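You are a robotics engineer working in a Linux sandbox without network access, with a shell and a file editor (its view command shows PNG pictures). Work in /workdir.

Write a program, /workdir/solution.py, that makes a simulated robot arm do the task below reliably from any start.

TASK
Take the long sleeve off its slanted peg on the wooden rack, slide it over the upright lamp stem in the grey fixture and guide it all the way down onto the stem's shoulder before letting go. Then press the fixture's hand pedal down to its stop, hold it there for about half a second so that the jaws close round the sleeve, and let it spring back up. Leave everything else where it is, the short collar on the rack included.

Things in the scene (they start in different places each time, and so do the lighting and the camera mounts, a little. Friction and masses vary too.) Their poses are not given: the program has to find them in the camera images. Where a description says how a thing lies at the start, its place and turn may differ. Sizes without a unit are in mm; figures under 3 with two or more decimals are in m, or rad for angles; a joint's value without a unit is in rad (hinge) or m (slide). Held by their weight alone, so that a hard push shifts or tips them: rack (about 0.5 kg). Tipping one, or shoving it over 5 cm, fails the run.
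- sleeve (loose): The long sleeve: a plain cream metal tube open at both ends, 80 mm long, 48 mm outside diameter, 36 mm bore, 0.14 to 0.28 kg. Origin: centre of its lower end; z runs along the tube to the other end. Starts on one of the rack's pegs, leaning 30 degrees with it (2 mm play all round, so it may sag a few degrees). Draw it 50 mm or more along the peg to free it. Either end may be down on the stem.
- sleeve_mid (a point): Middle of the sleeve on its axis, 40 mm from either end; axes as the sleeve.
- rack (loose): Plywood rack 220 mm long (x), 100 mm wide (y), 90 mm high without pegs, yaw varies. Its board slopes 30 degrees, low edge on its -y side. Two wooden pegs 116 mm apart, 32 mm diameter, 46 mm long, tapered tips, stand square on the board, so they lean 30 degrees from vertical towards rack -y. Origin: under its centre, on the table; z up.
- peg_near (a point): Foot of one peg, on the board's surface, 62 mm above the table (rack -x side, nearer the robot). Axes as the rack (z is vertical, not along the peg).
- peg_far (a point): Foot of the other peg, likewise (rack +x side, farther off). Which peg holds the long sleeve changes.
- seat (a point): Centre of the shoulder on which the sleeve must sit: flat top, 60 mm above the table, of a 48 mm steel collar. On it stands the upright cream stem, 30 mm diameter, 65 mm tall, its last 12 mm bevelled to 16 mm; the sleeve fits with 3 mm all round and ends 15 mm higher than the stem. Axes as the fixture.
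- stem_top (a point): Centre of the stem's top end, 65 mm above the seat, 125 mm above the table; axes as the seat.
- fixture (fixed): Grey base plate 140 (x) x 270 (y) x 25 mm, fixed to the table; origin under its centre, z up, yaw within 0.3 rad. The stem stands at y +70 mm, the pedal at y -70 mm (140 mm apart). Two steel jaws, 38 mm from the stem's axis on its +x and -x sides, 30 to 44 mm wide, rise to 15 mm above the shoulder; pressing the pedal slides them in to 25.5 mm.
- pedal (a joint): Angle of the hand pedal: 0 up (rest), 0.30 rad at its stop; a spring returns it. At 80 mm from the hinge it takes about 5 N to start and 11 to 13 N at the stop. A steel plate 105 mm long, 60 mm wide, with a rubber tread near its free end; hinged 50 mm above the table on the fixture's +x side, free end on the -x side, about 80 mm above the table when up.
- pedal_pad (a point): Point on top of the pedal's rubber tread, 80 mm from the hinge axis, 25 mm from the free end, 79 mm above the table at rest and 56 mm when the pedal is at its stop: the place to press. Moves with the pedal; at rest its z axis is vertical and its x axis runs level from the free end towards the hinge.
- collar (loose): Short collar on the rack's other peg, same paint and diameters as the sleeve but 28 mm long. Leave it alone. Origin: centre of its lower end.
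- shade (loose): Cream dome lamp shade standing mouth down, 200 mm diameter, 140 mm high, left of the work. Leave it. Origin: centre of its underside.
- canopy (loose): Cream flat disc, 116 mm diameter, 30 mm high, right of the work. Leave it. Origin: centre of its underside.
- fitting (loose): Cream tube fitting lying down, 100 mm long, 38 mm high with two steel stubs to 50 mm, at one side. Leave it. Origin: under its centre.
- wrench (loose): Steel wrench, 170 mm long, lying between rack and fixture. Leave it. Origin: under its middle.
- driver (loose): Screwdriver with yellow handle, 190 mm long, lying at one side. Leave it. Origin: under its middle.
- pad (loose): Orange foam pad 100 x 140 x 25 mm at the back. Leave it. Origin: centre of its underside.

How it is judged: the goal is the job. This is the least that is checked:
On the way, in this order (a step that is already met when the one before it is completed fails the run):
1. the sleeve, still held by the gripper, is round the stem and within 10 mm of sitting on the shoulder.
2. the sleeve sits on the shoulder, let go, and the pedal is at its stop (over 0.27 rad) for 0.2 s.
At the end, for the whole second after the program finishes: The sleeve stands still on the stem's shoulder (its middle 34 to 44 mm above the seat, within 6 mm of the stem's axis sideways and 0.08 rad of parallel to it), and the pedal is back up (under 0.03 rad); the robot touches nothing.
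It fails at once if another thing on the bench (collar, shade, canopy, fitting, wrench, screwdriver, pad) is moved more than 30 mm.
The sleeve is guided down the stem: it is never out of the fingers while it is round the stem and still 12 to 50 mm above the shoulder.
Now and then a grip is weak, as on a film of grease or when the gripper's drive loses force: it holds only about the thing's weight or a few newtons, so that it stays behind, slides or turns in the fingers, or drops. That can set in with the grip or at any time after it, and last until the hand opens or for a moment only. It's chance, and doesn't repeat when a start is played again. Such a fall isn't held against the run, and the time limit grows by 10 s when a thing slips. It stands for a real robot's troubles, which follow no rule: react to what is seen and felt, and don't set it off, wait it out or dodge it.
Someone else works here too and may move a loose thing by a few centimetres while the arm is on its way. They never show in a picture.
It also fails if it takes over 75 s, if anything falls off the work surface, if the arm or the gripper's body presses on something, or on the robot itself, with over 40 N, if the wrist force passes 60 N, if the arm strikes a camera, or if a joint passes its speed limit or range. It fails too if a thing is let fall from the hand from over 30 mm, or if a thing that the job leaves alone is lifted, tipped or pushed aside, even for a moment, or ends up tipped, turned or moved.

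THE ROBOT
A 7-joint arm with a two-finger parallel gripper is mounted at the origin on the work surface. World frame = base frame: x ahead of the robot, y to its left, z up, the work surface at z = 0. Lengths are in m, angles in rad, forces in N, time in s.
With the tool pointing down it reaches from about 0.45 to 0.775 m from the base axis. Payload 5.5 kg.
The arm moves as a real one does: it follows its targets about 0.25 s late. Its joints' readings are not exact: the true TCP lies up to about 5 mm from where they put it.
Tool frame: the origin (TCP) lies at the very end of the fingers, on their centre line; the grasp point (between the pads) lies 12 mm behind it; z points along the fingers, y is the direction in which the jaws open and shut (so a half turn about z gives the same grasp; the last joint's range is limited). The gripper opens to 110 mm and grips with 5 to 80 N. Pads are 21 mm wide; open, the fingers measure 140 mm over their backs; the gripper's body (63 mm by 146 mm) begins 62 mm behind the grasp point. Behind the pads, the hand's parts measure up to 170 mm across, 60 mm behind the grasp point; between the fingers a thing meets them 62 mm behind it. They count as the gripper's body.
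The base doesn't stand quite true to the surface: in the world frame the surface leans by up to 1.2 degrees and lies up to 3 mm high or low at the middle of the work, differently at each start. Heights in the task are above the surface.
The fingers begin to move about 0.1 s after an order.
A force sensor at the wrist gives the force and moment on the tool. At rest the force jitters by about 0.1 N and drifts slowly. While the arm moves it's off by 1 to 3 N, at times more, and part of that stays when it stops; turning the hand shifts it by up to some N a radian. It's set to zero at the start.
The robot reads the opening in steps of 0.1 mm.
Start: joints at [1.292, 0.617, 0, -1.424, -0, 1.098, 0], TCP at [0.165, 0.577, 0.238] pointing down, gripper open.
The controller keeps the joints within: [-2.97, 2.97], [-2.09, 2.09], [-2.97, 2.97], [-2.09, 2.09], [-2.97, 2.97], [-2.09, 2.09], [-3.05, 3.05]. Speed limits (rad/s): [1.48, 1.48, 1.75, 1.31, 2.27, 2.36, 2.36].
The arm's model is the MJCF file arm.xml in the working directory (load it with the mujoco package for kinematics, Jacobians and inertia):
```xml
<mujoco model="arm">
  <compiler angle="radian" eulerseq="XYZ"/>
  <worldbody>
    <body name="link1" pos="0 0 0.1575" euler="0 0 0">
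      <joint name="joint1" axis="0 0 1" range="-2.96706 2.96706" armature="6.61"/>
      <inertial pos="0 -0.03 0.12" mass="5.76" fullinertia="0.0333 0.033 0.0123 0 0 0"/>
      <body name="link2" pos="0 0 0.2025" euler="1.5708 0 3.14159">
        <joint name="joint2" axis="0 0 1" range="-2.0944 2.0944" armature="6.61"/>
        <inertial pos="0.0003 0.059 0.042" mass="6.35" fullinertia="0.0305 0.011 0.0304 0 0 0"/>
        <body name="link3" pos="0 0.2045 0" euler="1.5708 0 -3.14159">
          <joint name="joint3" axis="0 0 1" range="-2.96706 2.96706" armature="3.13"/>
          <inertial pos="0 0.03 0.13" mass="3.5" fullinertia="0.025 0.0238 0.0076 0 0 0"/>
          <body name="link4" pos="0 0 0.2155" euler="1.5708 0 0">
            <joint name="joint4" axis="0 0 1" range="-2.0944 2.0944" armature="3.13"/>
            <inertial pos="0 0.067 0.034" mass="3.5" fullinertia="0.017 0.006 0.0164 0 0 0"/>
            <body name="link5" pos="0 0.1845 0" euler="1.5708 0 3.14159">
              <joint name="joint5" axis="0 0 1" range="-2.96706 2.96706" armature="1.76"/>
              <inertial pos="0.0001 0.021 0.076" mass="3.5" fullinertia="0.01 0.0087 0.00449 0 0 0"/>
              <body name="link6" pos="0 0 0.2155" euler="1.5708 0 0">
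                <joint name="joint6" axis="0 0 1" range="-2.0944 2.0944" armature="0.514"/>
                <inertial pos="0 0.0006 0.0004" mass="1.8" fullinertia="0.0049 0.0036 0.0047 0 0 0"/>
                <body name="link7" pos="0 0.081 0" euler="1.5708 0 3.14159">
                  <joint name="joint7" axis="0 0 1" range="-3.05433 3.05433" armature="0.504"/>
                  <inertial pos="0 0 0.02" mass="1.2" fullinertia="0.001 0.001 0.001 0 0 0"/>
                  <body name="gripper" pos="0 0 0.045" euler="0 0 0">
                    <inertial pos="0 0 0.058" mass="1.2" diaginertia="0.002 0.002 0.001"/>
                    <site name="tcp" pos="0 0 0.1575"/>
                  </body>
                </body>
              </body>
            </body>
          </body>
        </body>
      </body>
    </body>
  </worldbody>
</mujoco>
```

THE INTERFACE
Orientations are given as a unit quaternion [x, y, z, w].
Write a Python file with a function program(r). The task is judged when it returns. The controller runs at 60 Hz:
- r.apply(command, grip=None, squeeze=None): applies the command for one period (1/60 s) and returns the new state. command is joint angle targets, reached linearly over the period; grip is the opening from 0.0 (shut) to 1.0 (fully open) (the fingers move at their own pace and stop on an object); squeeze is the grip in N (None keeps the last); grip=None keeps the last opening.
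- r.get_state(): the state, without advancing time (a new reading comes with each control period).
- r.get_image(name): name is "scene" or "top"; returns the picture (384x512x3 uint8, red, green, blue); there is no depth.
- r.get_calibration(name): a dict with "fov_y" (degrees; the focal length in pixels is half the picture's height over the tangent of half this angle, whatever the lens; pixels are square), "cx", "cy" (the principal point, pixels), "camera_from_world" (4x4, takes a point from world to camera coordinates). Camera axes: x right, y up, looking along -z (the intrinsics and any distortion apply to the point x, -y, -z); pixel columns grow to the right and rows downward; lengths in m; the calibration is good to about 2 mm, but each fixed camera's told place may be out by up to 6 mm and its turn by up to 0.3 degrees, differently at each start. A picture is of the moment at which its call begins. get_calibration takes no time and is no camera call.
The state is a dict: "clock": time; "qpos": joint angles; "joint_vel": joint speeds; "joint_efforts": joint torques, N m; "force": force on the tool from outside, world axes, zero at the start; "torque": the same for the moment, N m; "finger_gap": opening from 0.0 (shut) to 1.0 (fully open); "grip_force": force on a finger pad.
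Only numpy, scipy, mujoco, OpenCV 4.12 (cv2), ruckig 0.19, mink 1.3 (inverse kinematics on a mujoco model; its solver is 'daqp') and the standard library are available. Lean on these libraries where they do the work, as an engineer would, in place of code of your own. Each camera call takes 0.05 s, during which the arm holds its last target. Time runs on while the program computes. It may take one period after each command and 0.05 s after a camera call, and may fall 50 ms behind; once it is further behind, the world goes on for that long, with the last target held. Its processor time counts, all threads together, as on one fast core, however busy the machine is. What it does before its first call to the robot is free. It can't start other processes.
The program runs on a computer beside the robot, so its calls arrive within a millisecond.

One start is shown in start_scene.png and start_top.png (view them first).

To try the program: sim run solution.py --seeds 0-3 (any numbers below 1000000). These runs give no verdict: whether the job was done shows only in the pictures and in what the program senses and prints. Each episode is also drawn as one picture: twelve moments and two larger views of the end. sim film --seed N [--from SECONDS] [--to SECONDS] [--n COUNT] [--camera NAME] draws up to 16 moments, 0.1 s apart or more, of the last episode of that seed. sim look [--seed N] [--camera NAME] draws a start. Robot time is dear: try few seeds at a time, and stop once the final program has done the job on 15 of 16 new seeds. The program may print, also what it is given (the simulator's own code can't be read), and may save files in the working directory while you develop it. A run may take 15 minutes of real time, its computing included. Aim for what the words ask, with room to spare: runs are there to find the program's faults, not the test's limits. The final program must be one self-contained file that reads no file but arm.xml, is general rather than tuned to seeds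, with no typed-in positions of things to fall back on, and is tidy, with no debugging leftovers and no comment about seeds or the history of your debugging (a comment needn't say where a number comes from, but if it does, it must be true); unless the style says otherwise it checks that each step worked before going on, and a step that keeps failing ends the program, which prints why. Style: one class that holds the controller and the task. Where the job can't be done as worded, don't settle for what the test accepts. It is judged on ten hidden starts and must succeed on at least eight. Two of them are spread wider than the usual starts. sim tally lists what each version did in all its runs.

View /workdir/start_scene.png

View /workdir/start_top.png

```bash
cd /workdir; ls -la; sim --help; nproc; python -V; python -c "import matplotlib"
```

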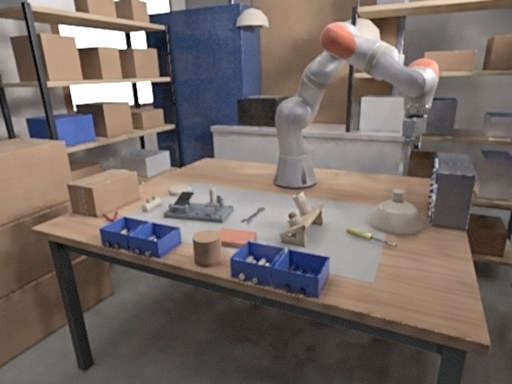

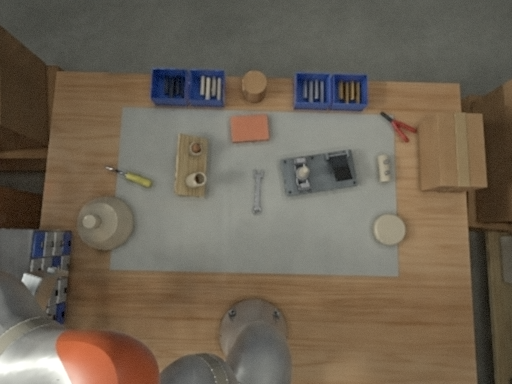

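```text
total 544
drwxr-xr-x  3 agent agent   4096 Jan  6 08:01 .
drwxr-xr-x 23 root  root    4096 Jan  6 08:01 ..
-rw-r--r--  1 agent agent   2241 Jan  1  1970 arm.xml
drwxr-xr-x  2 agent agent   4096 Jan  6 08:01 pics
-rw-r--r--  1 agent agent 278738 Jan  1  1970 start_scene.png
-rw-r--r--  1 agent agent 257315 Jan  1  1970 start_top.png
usage: sim [-h] {run,look,film,tally} ...

positional arguments:
  {run,look,film,tally}

options:
  -h, --help            show this help message and exit
4
Python 3.13.15
Traceback (most recent call last):
  File "<string>", line 1, in <module>
    import matplotlib
ModuleNotFoundError: No module named 'matplotlib'
```

```bash
cd /workdir; ls pics; for c in run look film tally; do sim $c --help; done; cat > grab.py <<'E'
import numpy as np, pickle, time
def program(r):
    s=r.get_state()
    d={'s':s}
    for n in ('top','scene'):
        d[n]=[r.get_image(n) for i in range(4)]
        d['c'+n]=r.get_calibration(n)
        print(n,d['c'+n])
    print(s)
    import os
    os.makedirs('data',exist_ok=True)
    pickle.dump(d,open('data/g%d.pkl'%time.time_ns(),'wb'))
E
sim run grab.py --seeds 0-1
```

```text
usage: sim run [-h] [--seeds SEEDS] [--film] program

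positional arguments:
  program

options:
  -h, --help     show this help message and exit
  --seeds SEEDS
  --film
usage: sim look [-h] [--seed SEED] [--camera CAMERA]

options:
  -h, --help       show this help message and exit
  --seed SEED
  --camera CAMERA
usage: sim film [-h] [--seed SEED] [--from START] [--to STOP] [--n N]
                [--camera CAMERA]

options:
  -h, --help       show this help message and exit
  --seed SEED
  --from START
  --to STOP
  --n N
  --camera CAMERA
usage: sim tally [-h] [program]

positional arguments:
  program

options:
  -h, --help  show this help message and exit
seed 0: ran (1.7 s)
  peaks (forces smoothed over 0.04 s; joint_speed as a share of its limit): {'wrist_N': 0.03, 'joint_speed': 0.0}
  printed:
    top {'fov_y': 60.24007064157593, 'cx': 253.91735721839675, 'cy': 190.90646074948603, 'camera_from_world': array([[-0.00731631, -0.9999304 , -0.00925574,  0.01649912],
           [ 0.9876195 , -0.00867604,  0.15662836, -0.52648277],
           [-0.15669776, -0.00799521,  0.98761424, -1.15998363],
           [ 0.        ,  0.        ,  0.        ,  1.        ]])}
    scene {'fov_y': 57.929799018502706, 'cx': 257.66620309368267, 'cy': 188.00783099950766, 'camera_from_world': array([[-0.42190279,  0.90644812,  0.01870386,  0.18440159],
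           [-0.32922211, -0.17239162,  0.92838243,  0.08269257],
           [ 0.8447549 ,  0.38552942,  0.37115527, -1.90924622],
           [ 0.        ,  0.        ,  0.        ,  1.        ]])}
    {'clock': 0.0, 'qpos': array([ 1.29199249e+00,  6.17295990e-01,  1.45356465e-05, -1.42439661e+00,
            1.28129628e-07,  1.09827968e+00,  1.42006006e-05]), 'joint_vel': array([-1.19963379e-03, -5.14648741e-04, -8.17989699e-04, -2.72374700e-06,
            2.97428135e-04,  2.12725354e-03,  3.15142682e-04]), 'joint_efforts': array([-2.39509409e-01, -6.06641836e+01, -5.99292195e-01,  2.45429626e+01,
           -6.41534181e-01,  3.59396658e-02,  1.55907642e-02]), 'force': array([0., 0., 0.]), 'torque': array([-0.00203113, -0.00131381, -0.00305514]), 'grip_force': 0.0, 'finger_gap': 0.9996742081447964}
seed 1: ran (1.7 s)
  peaks (forces smoothed over 0.04 s; joint_speed as a share of its limit): {'wrist_N': 0.03, 'joint_speed': 0.0}
  printed:
    top {'fov_y': 60.24007064157593, 'cx': 253.91735721839675, 'cy': 190.90646074948603, 'camera_from_world': array([[-1.99738933e-02, -9.99797102e-01, -2.60737852e-03,
             3.83349253e-02],
           [ 9.88593862e-01, -2.01393148e-02,  1.49253419e-01,
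            -5.23107737e-01],
           [-1.49275647e-01,  4.03533481e-04,  9.88795539e-01,
            -1.18465191e+00],
           [ 0.00000000e+00,  0.00000000e+00,  0.00000000e+00,
             1.00000000e+00]])}
    scene {'fov_y': 57.929799018502706, 'cx': 257.66620309368267, 'cy': 188.00783099950766, 'camera_from_world': array([[-0.40346861,  0.91488446,  0.0141246 ,  0.16914567],
           [-0.30332399, -0.14829946,  0.9412767 ,  0.08142063],
           [ 0.8632541 ,  0.37549127,  0.33734058, -1.89624785],
           [ 0.        ,  0.        ,  0.        ,  1.        ]])}
    {'clock': 0.0, 'qpos': array([ 1.29200164e+00,  6.17304415e-01,  1.68772010e-06, -1.42440574e+00,
            2.52798120e-06,  1.09830395e+00, -3.74675256e-06]), 'joint_vel': array([-0.00111439, -0.00048946,  0.00155071,  0.00096751,  0.0004766 ,
            0.00204932,  0.00047444]), 'joint_efforts': array([-9.81446775e-01, -6.00943681e+01, -9.42268806e-01,  2.48192640e+01,
           -6.68912196e-01, -1.23178759e-02,  1.52822415e-02]), 'force': array([0., 0., 0.]), 'torque': array([ 0.00301484, -0.00689782,  0.00204079]), 'grip_force': 0.0, 'finger_gap': 0.9996742081447964}
2 run
```

```bash
cd /workdir; sim run grab.py --seeds 2-11 | grep -c ran; ls data pics; cat > v.py <<'E'
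import pickle,glob,cv2,numpy as np
fs=sorted(glob.glob('data/g*.pkl'))
D=[pickle.load(open(f,'rb')) for f in fs]
for d in D:
    print([np.round(np.linalg.inv(d['c'+n]['camera_from_world'])[:3,3],3) for n in('top','scene')], np.std(d['top'][0].astype(float)-d['top'][1]))
m=np.vstack([np.hstack([D[i*3+j]['top'][0] for j in range(3)]) for i in range(4)])
cv2.imwrite('t.png',m[...,::-1])
m=np.vstack([np.hstack([D[i*3+j]['scene'][0] for j in range(3)]) for i in range(4)])
cv2.imwrite('s.png',m[...,::-1])
E
python v.py
```

View /workdir/t.png

View /workdir/s.png

```text
10
data:
g1799222523153882966.pkl
g1799222523506364721.pkl
g1799222545345807193.pkl
g1799222546138679679.pkl
g1799222546372533603.pkl
g1799222546801047969.pkl
g1799222554075230286.pkl
g1799222555335830115.pkl
g1799222555351210651.pkl
g1799222555749607912.pkl
g1799222561725699039.pkl
g1799222562184431465.pkl

pics:
[array([0.341, 0.028, 1.25 ]), array([1.73 , 0.569, 0.561])] 3.181040812791302
[array([0.338, 0.003, 1.228]), array([1.718, 0.583, 0.628])] 3.091805724638715
[array([0.32 , 0.02 , 1.247]), array([1.724, 0.577, 0.632])] 3.299644519428048
[array([0.327, 0.026, 1.251]), array([1.735, 0.588, 0.617])] 3.3860851330601913
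[array([0.336, 0.018, 1.255]), array([1.741, 0.608, 0.593])] 3.3015962945277426
[array([0.331, 0.017, 1.237]), array([1.724, 0.567, 0.614])] 3.3786228001968452
[array([0.375, 0.008, 1.245]), array([1.728, 0.582, 0.599])] 3.366548422919594
[array([0.361, 0.037, 1.243]), array([1.755, 0.59 , 0.571])] 3.2930275018636266
[array([ 0.306, -0.003,  1.23 ]), array([1.706, 0.563, 0.602])] 3.2143366131543276
[array([0.348, 0.035, 1.253]), array([1.733, 0.601, 0.571])] 3.366742415232966
[array([0.374, 0.008, 1.26 ]), array([1.729, 0.59 , 0.593])] 3.2337120845546448
[array([0.318, 0.027, 1.253]), array([1.708, 0.611, 0.608])] 3.3397756776571126
```

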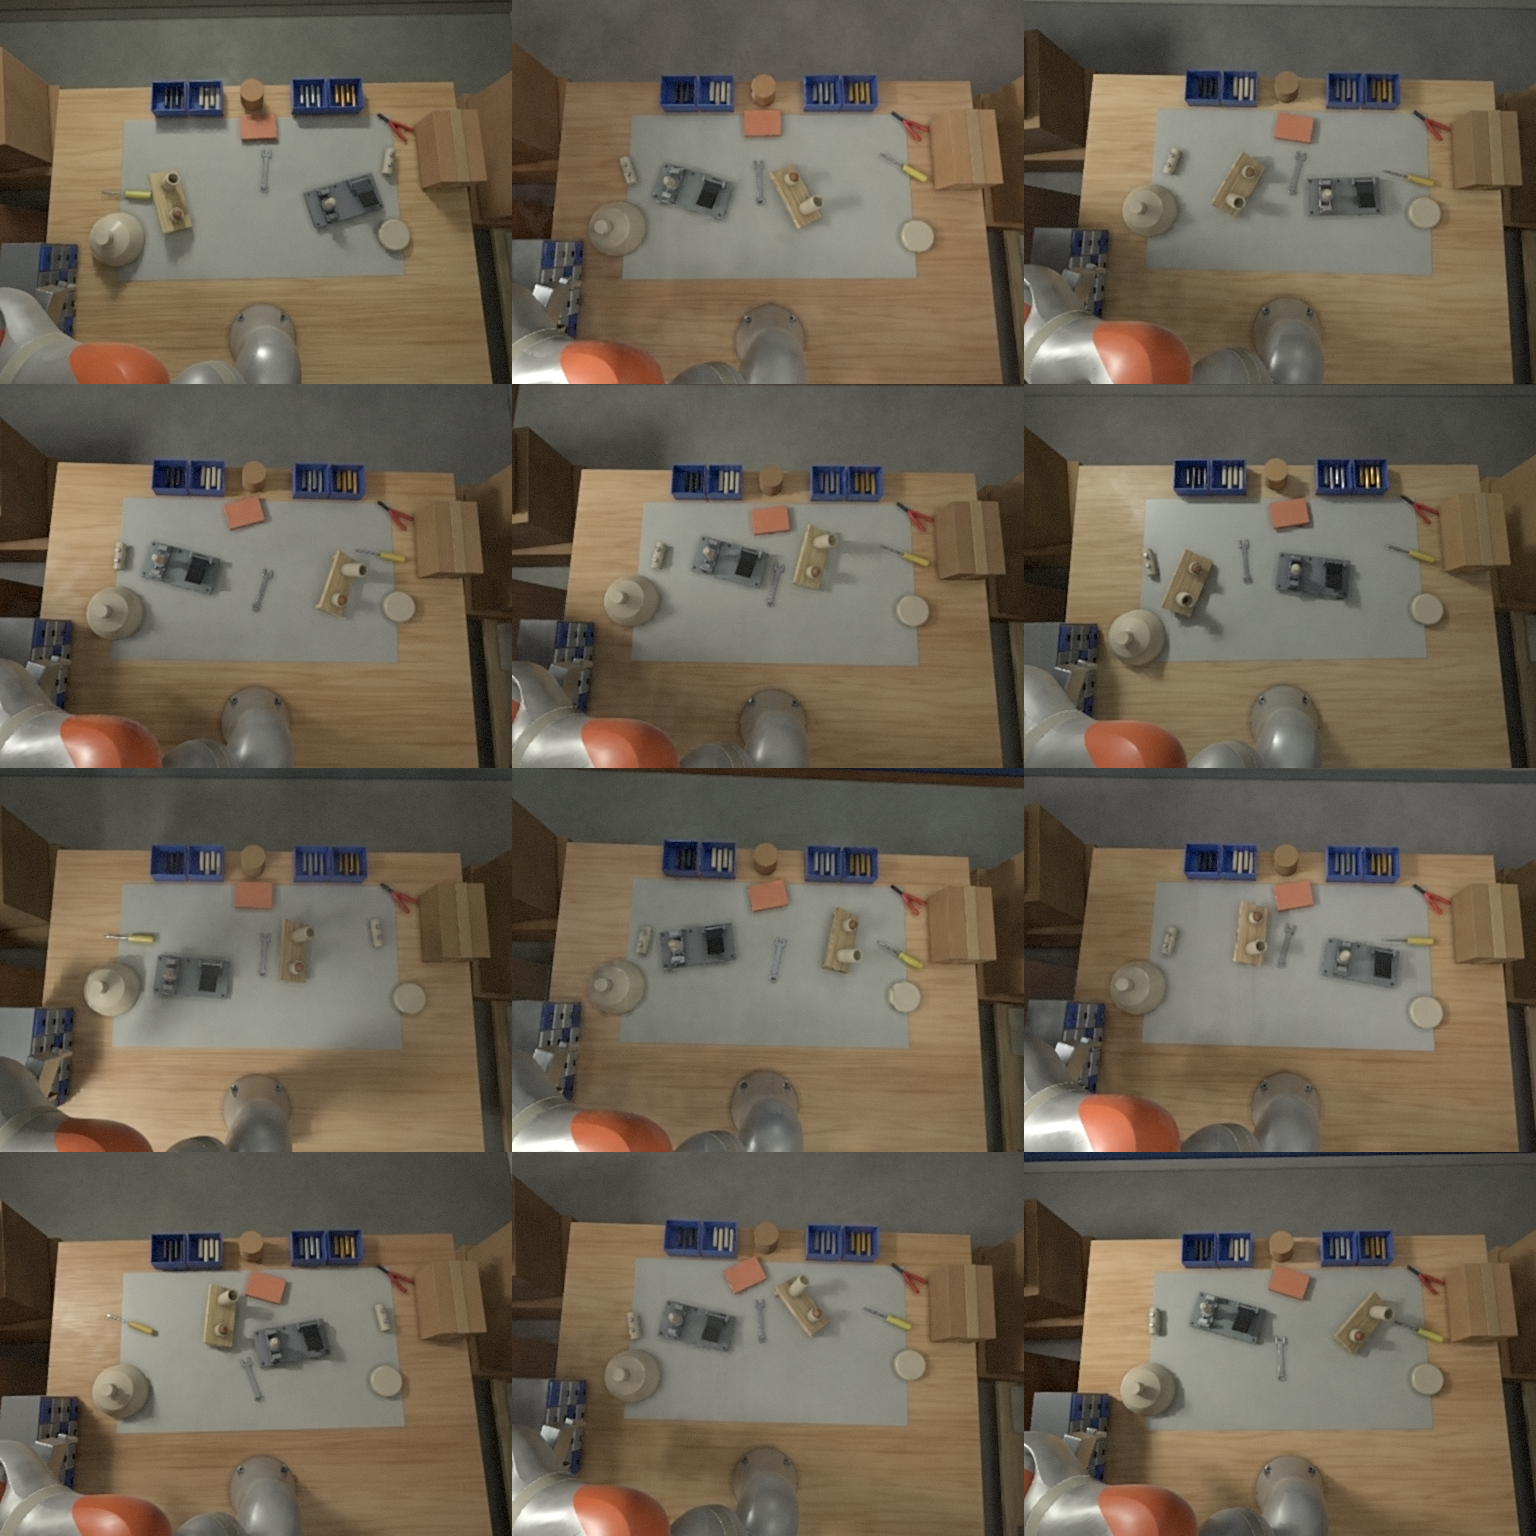

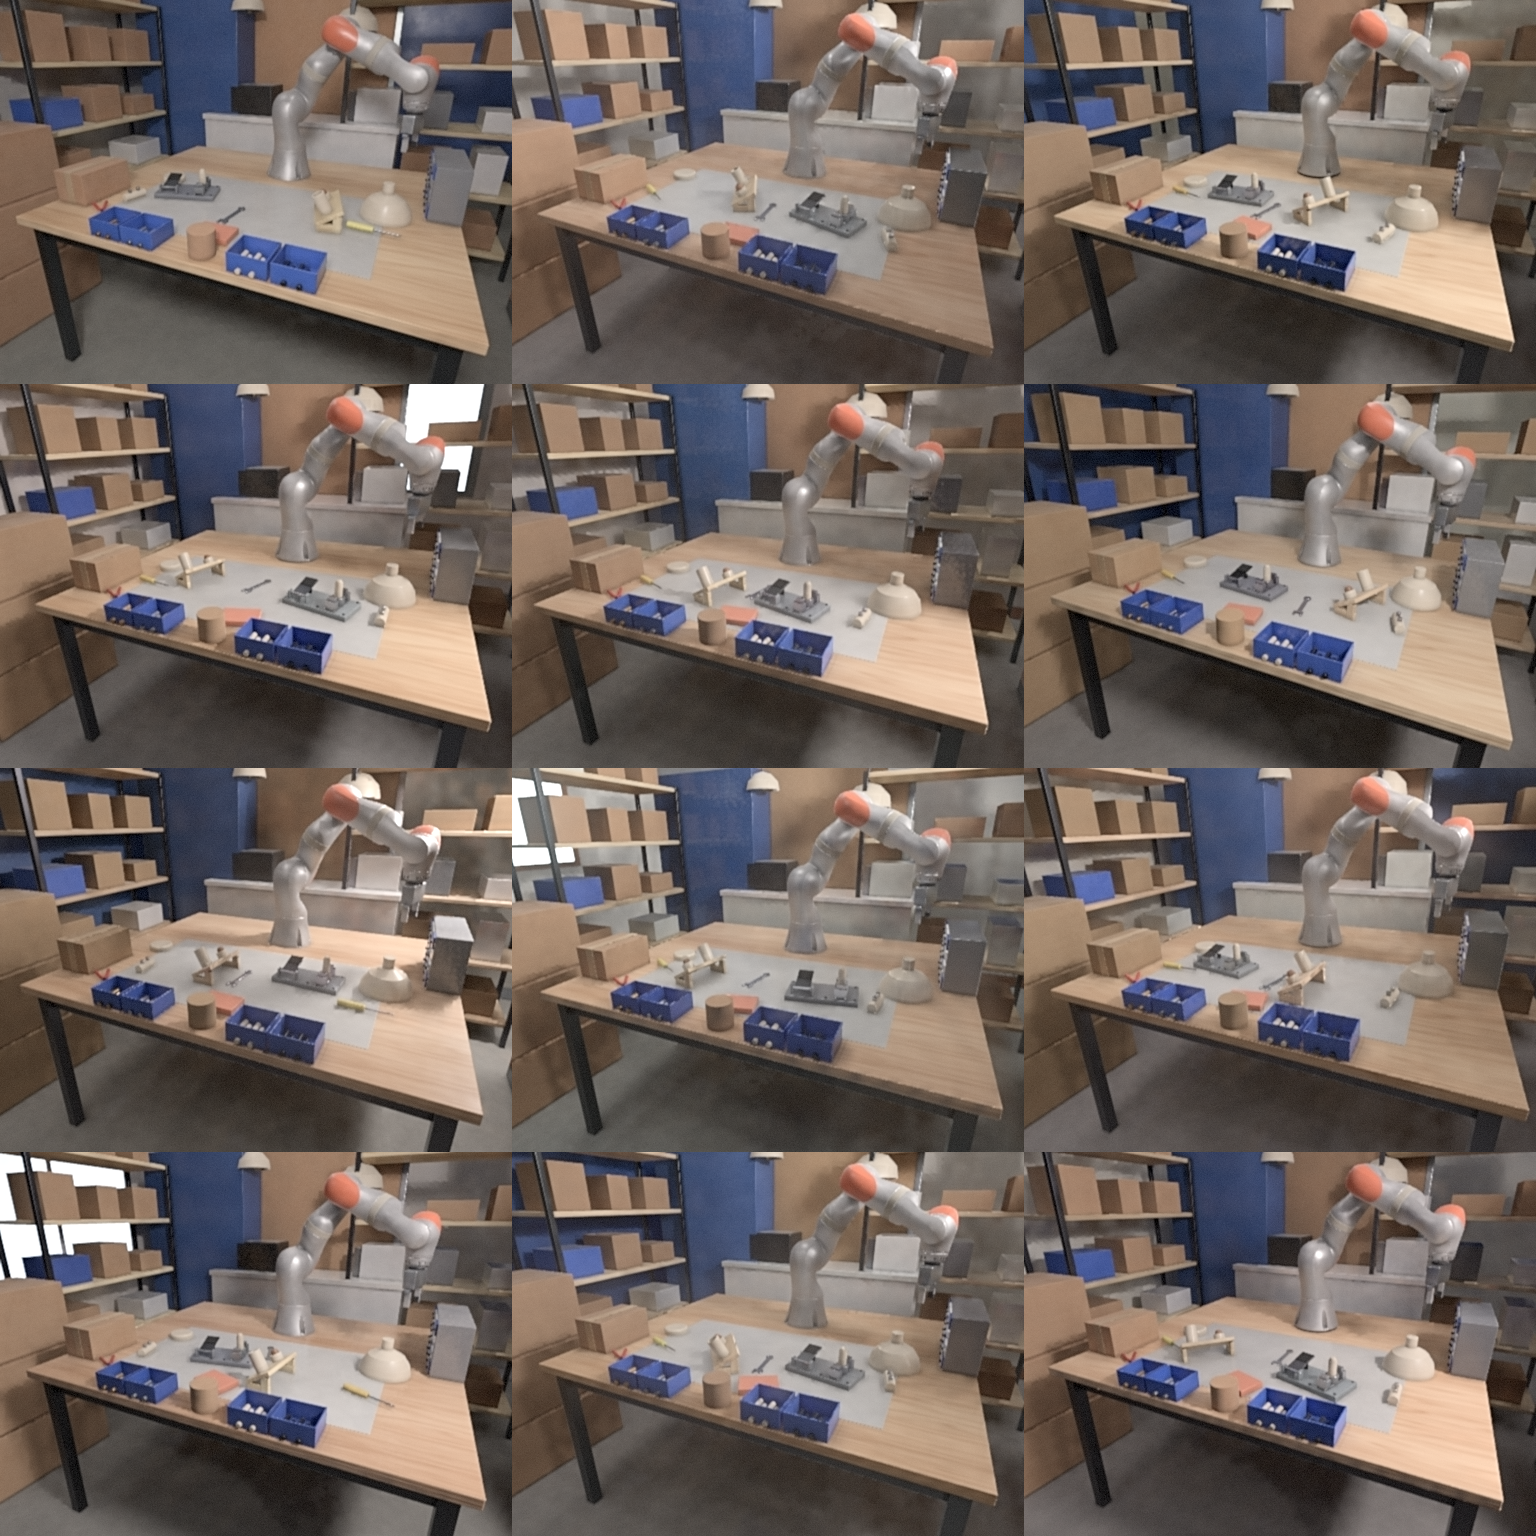

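```bash
cd /workdir; cat > v2.py <<'E'
import pickle,glob,cv2,numpy as np
fs=sorted(glob.glob('data/g*.pkl'))
D=[pickle.load(open(f,'rb')) for f in fs]
R=[(172,203),(797,197),(1238,184),(337,583),(817,557),(1188,583),(295,950),(842,940),(1252,933),(221,1315),(803,1305),(1360,1323)]
F=[(343,200),(693,192),(1343,194),(183,568),(731,562),(1313,575),(193,976),(697,946),(1361,962),(292,1343),(697,1325),(1231,1317)]
def crop(im,c,h=48,s=4):
    x,y=c[0]%512,c[1]%384
    return cv2.resize(np.clip(im[y-h:y+h,x-h:x+h]*1.3,0,255).astype(np.uint8),None,fx=s,fy=s,interpolation=cv2.INTER_CUBIC)
for nm,C in(('r',R),('f',F)):
    T=[crop(np.mean(d['top'],0),c) for d,c in zip(D,C)]
    cv2.imwrite(nm+'.png',np.vstack([np.hstack(T[i*4:i*4+4]) for i in range(3)])[...,::-1])
T=[cv2.resize(np.mean(d['scene'],0)[150:260,140:400].astype(np.uint8),None,fx=3,fy=3,interpolation=cv2.INTER_CUBIC) for d in D]
cv2.imwrite('s.png',np.vstack([np.hstack(T[i*2:i*2+2]) for i in range(5)])[...,::-1])
E
python v2.py
```

View /workdir/r.png

View /workdir/f.png

View /workdir/s.png

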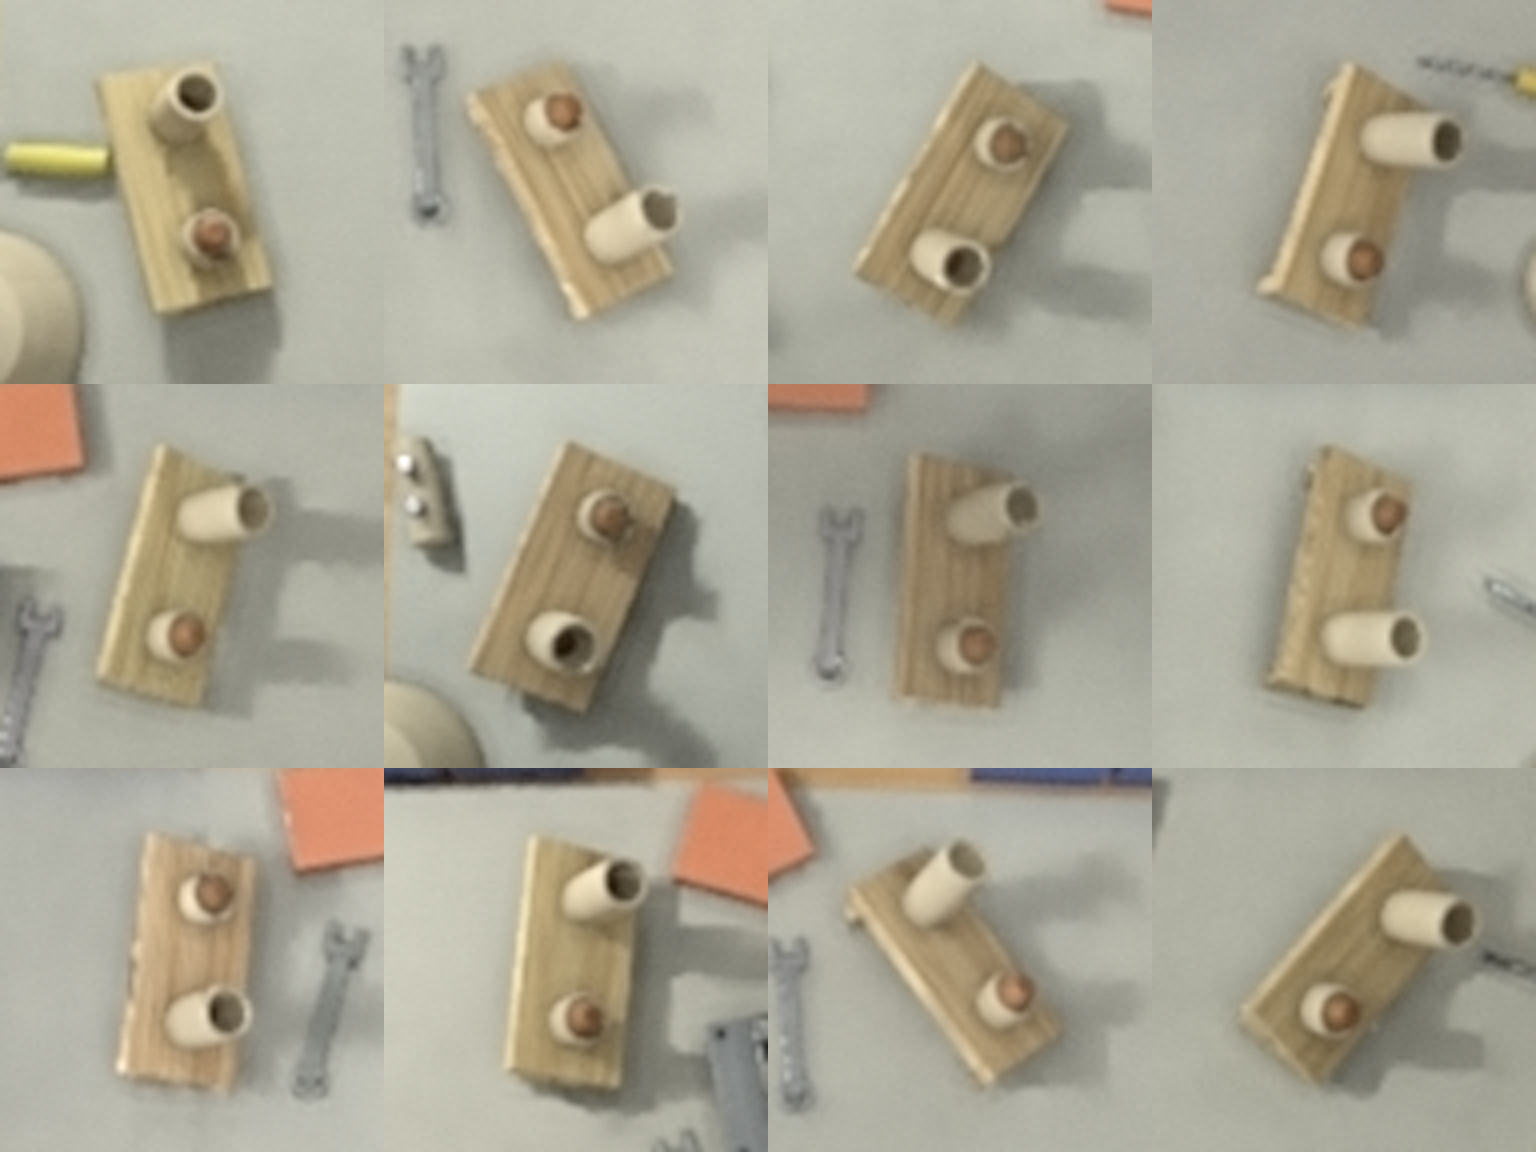

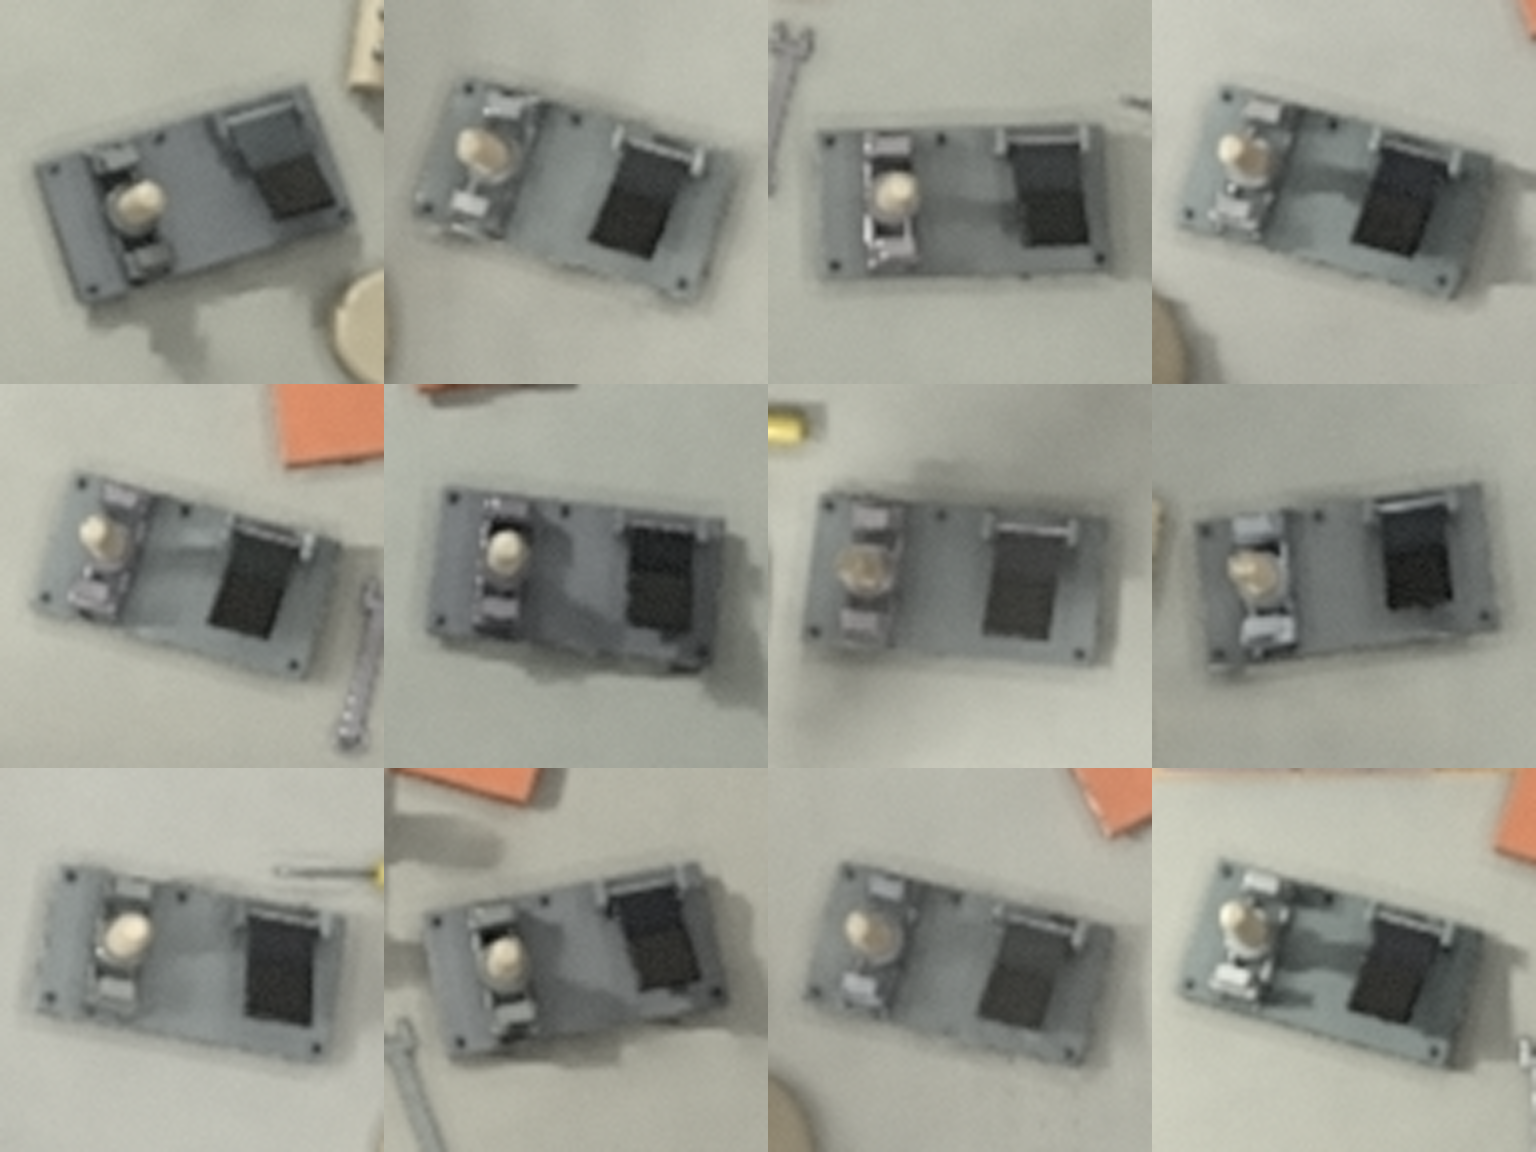

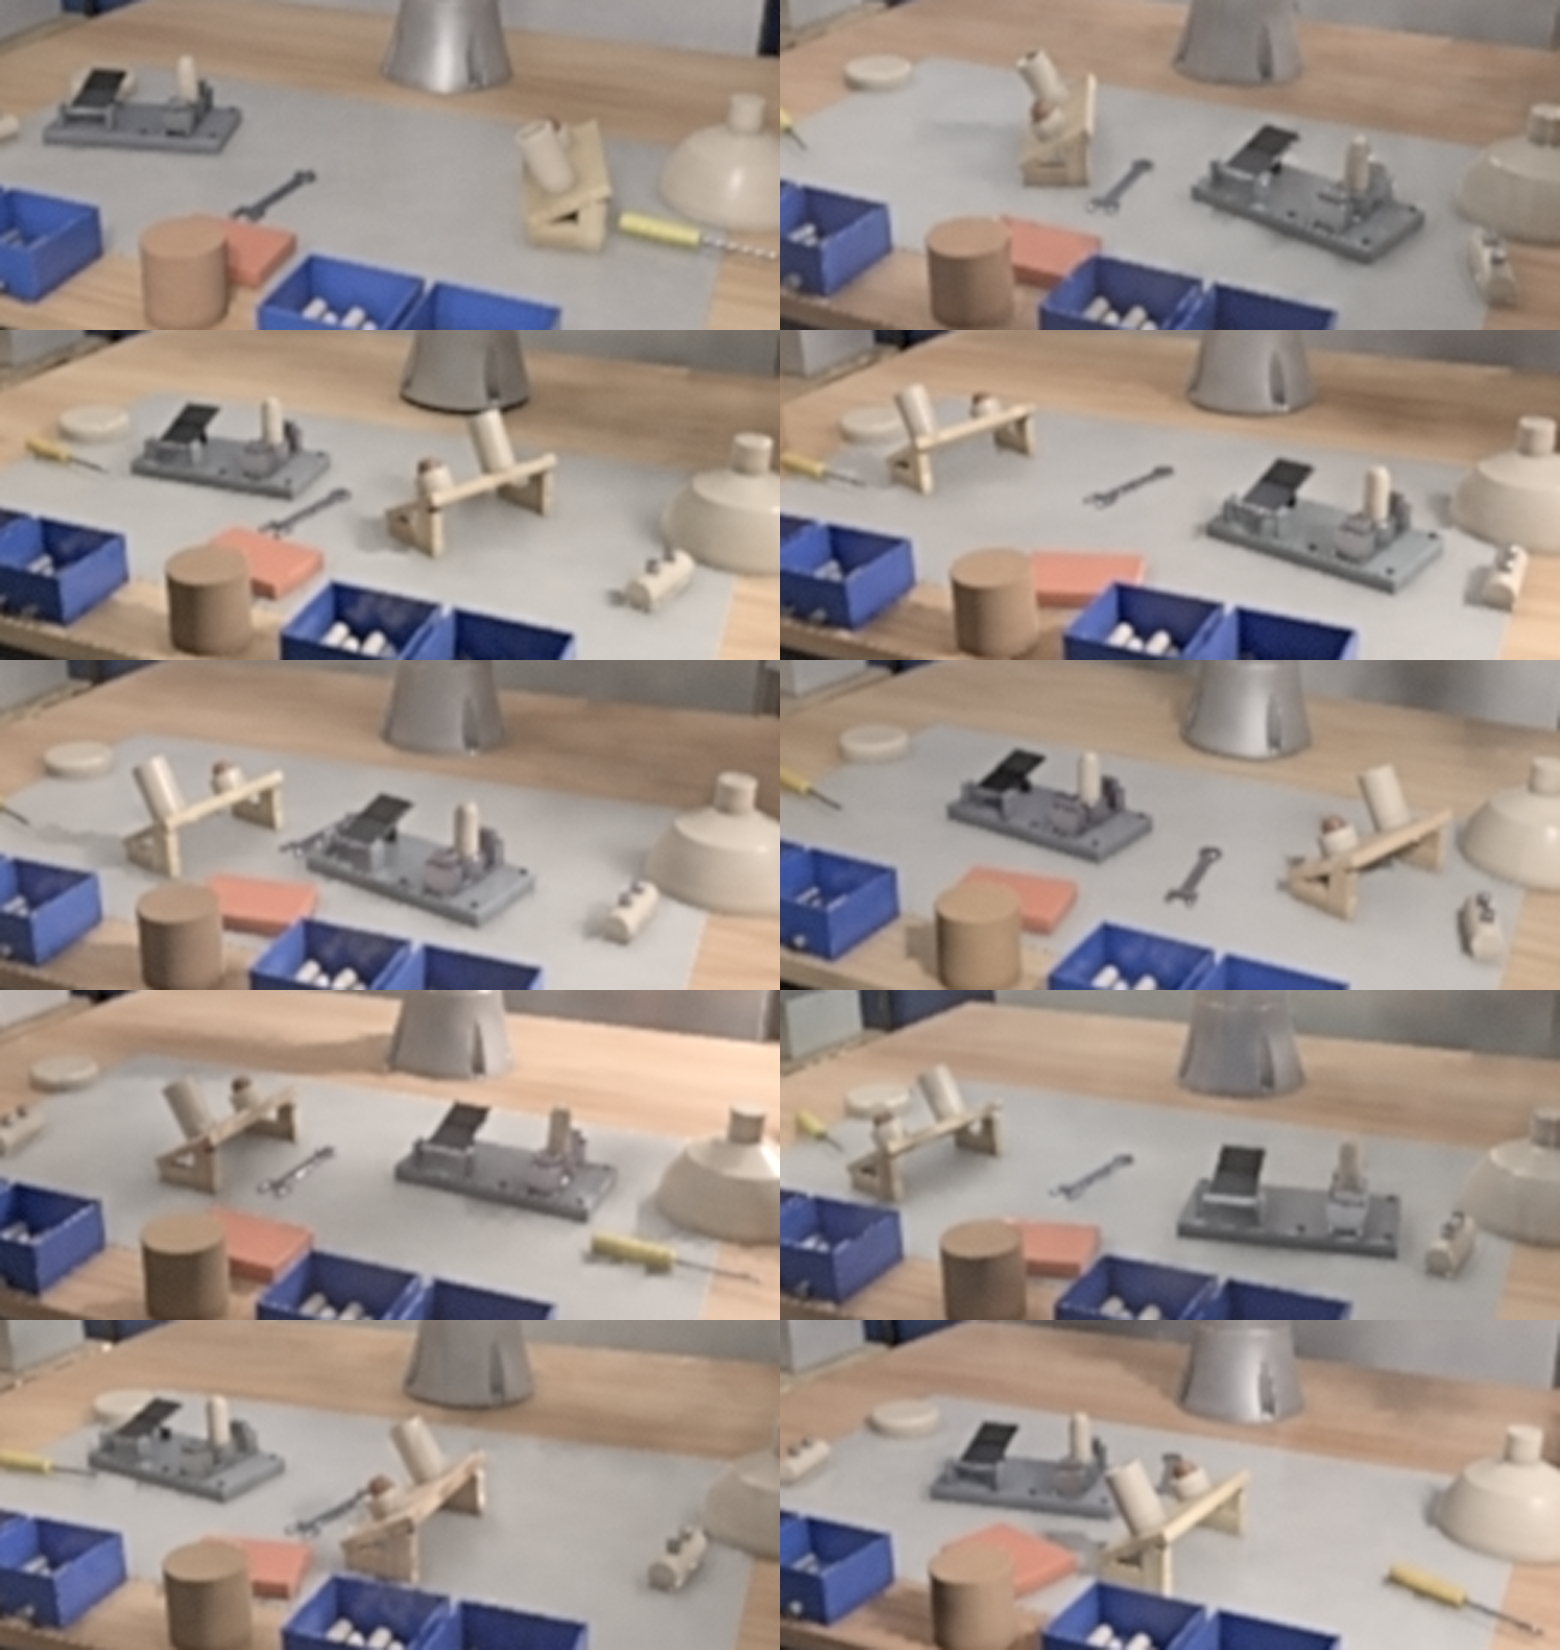

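```bash
cd /workdir; python -c "
import mujoco,mink,ruckig,numpy as np
print(mujoco.__version__, mujoco.mj_multiRay.__doc__[:900])
m=mujoco.MjModel.from_xml_path('arm.xml');d=mujoco.MjData(m);d.qpos[:]=[1.292, 0.617, 0, -1.424, -0, 1.098, 0];mujoco.mj_forward(m,d);print(d.site_xpos,d.site_xmat.reshape(3,3).round(2))
import inspect;print(inspect.signature(mink.solve_ik),inspect.signature(mink.FrameTask.__init__))
"
cat > vis.py <<'E'
import numpy as np, cv2, mujoco
from scipy.spatial.transform import Rotation as Rot
from scipy.optimize import minimize
def rotz(a): return Rot.from_rotvec([0,0,a]).as_matrix()
def rotx(a): return Rot.from_rotvec([a,0,0]).as_matrix()
def roty(a): return Rot.from_rotvec([0,a,0]).as_matrix()
class View:
    def __init__(s,ims,c):
        s.im=np.mean(ims,0).astype(np.float32)
        T=np.diag([1,-1,-1])@c['camera_from_world'][:3]
        s.R=T[:,:3]; s.pos=-s.R.T@T[:,3]
        s.f=192/np.tan(np.radians(c['fov_y']/2)); s.c=np.array([c['cx'],c['cy']])
        L=np.log(s.im+8)
        s.lum=np.log(s.im@np.float32([.3,.59,.11])+8); s.yel=L[...,0]-L[...,2]
    def proj(s,P):
        p=(P-s.pos)@s.R.T
        return s.f*p[...,:2]/p[...,2:]+s.c
    def samp(s,m,uv):
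        sh=uv.shape[:-1]
        u=uv.reshape(-1,sh[-1],2).astype(np.float32)
        return cv2.remap(m,u,None,cv2.INTER_CUBIC,borderMode=cv2.BORDER_REPLICATE).reshape(sh+m.shape[2:])
    def ortho(s,m,z,xs,ys):
        X,Y=np.meshgrid(xs,ys,indexing='ij')
        return s.samp(m,s.proj(np.dstack([X,Y,np.full_like(X,z)])))
def find_rect(v,m,z,size,yaws,inner=None):
    st=.004
    xs=np.arange(.2,1.0,st);ys=np.arange(-.7,.7,st)
    o=v.ortho(m,z,xs,ys)
    g=np.arange(-44,45)*st;X,Y=np.meshgrid(g,g,indexing='ij')
    best=(-9,)
    for a in yaws:
        x=X*np.cos(a)+Y*np.sin(a);y=-X*np.sin(a)+Y*np.cos(a)
        d=np.maximum(abs(x)-size[0]/2,abs(y)-size[1]/2)
        t=(d<0).astype(np.float32); ring=((d>=0)&(d<.02)).astype(np.float32)
        r=cv2.matchTemplate(o,t/t.sum()-ring/ring.sum(),cv2.TM_CCORR)
        i,j=np.unravel_index(r.argmax(),r.shape)
        best=max(best,(r[i,j],xs[i+44],ys[j+44],a))
    return best
def load():
    import pickle,glob
    D=[pickle.load(open(f,'rb')) for f in sorted(glob.glob('data/g*.pkl'))]
    return [[View(d[n],d['c'+n]) for n in('top','scene')] for d in D]
if __name__=='__main__':
    import time
    out=[];V=load();res=[]
    for t,s in V:
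        t0=time.time()
        mat=t.ortho(np.dstack([t.lum,t.yel]),0,np.arange(.4,.8,.01),np.arange(-.4,.4,.01)); l0,y0=np.median(mat,(0,1))
        r=find_rect(t,np.clip((t.yel-y0)/.25,0,1).astype('f4'),.062,(.22,.1),np.arange(-1.3,1.31,.08))
        f=find_rect(t,(np.clip((l0-t.lum)/.4,0,1)*np.clip(1-(abs(t.yel-y0+.1)-.15)/.1,0,1)).astype('f4'),.025,(.14,.27),np.arange(-.48,.5,.06))
        print(np.round(r,3),np.round(f,3),round(l0,2),round(y0,2),time.time()-t0);res.append((r[1:],f[1:]))
    np.save('coarse.npy',res)
E
python vis.py
```

```text
3.10.0 mj_multiRay(m: mujoco._structs.MjModel, d: mujoco._structs.MjData, pnt: typing.Annotated[numpy.typing.NDArray[numpy.float64], "[3, 1]"], vec: typing.Annotated[numpy.typing.NDArray[numpy.float64], "[m, 1]"], geomgroup: typing.Annotated[numpy.typing.NDArray[numpy.uint8], "[6, 1]"] | None, flg_static: bool, bodyexclude: typing.SupportsInt | typing.SupportsIndex, geomid: typing.Annotated[numpy.typing.NDArray[numpy.int32], "[m, 1]", "flags.writeable"], dist: typing.Annotated[numpy.typing.NDArray[numpy.float64], "[m, 1]", "flags.writeable"], normal: typing.Annotated[numpy.typing.NDArray[numpy.float64], "[m, 1]", "flags.writeable"] | None, nray: typing.SupportsInt | typing.SupportsIndex, cutoff: typing.SupportsFloat | typing.SupportsIndex) -> None

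Intersect multiple rays emanating from a single point, compute normals if given. Similar semantics to mj_ray, but vec, normal and dist are arrays. G
[[0.16521121 0.57715181 0.23783153]] [[-0.28 -0.96  0.  ]
 [-0.96  0.28  0.  ]
 [-0.    0.   -1.  ]]
(configuration: mink.configuration.Configuration, tasks: Sequence[mink.tasks.task.BaseTask], dt: float, solver: str, damping: float = 1e-12, safety_break: bool = False, limits: Optional[Sequence[mink.limits.limit.Limit]] = None, constraints: Optional[Sequence[mink.tasks.task.Task]] = None, **kwargs) -> numpy.ndarray (self, frame_name: 'str | int', frame_type: 'str', position_cost: 'npt.ArrayLike', orientation_cost: 'npt.ArrayLike', gain: 'float' = 1.0, lm_damping: 'float' = 0.0)
[0.596 0.488 0.332 0.3  ] [ 0.475  0.488 -0.3    0.3  ] 5.01 0.06 0.16357874870300293
[ 0.692  0.508 -0.092  0.46 ] [ 0.456  0.532  0.24  -0.48 ] 5.0 0.06 0.13205170631408691
[ 0.658  0.524  0.184 -0.5  ] [ 0.559  0.492 -0.208  0.06 ] 4.97 0.06 0.12675690650939941
[ 0.665  0.496 -0.292 -0.34 ] [ 0.68   0.544  0.244 -0.24 ] 4.96 0.06 0.14223623275756836
[ 0.669  0.592 -0.136 -0.26 ] [ 0.605  0.564  0.112 -0.24 ] 4.95 0.07 0.1375293731689453
[ 0.562  0.492  0.348 -0.42 ] [ 0.472  0.492 -0.148  0.24 ] 4.92 0.05 0.14739108085632324
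[ 0.704  0.556 -0.132 -0.1  ] [ 0.522  0.468  0.232 -0.06 ] 4.83 0.06 0.14202380180358887
[ 0.675  0.596 -0.268 -0.18 ] [0.474 0.564 0.256 0.24 ] 4.92 0.06 0.11742091178894043
[ 0.619  0.608  0.14  -0.1  ] [ 0.586  0.52  -0.268 -0.18 ] 4.99 0.05 0.13576388359069824
[ 0.634  0.632  0.14  -0.1  ] [ 0.475  0.516 -0.164  0.48 ] 4.95 0.08 0.1508011817932129
[ 0.682  0.64  -0.116  0.7  ] [ 0.585  0.552  0.228 -0.24 ] 4.96 0.06 0.14243316650390625
[ 0.618  0.588 -0.276 -0.74 ] [ 0.704  0.608  0.184 -0.3  ] 4.96 0.07 0.1358344554901123
```

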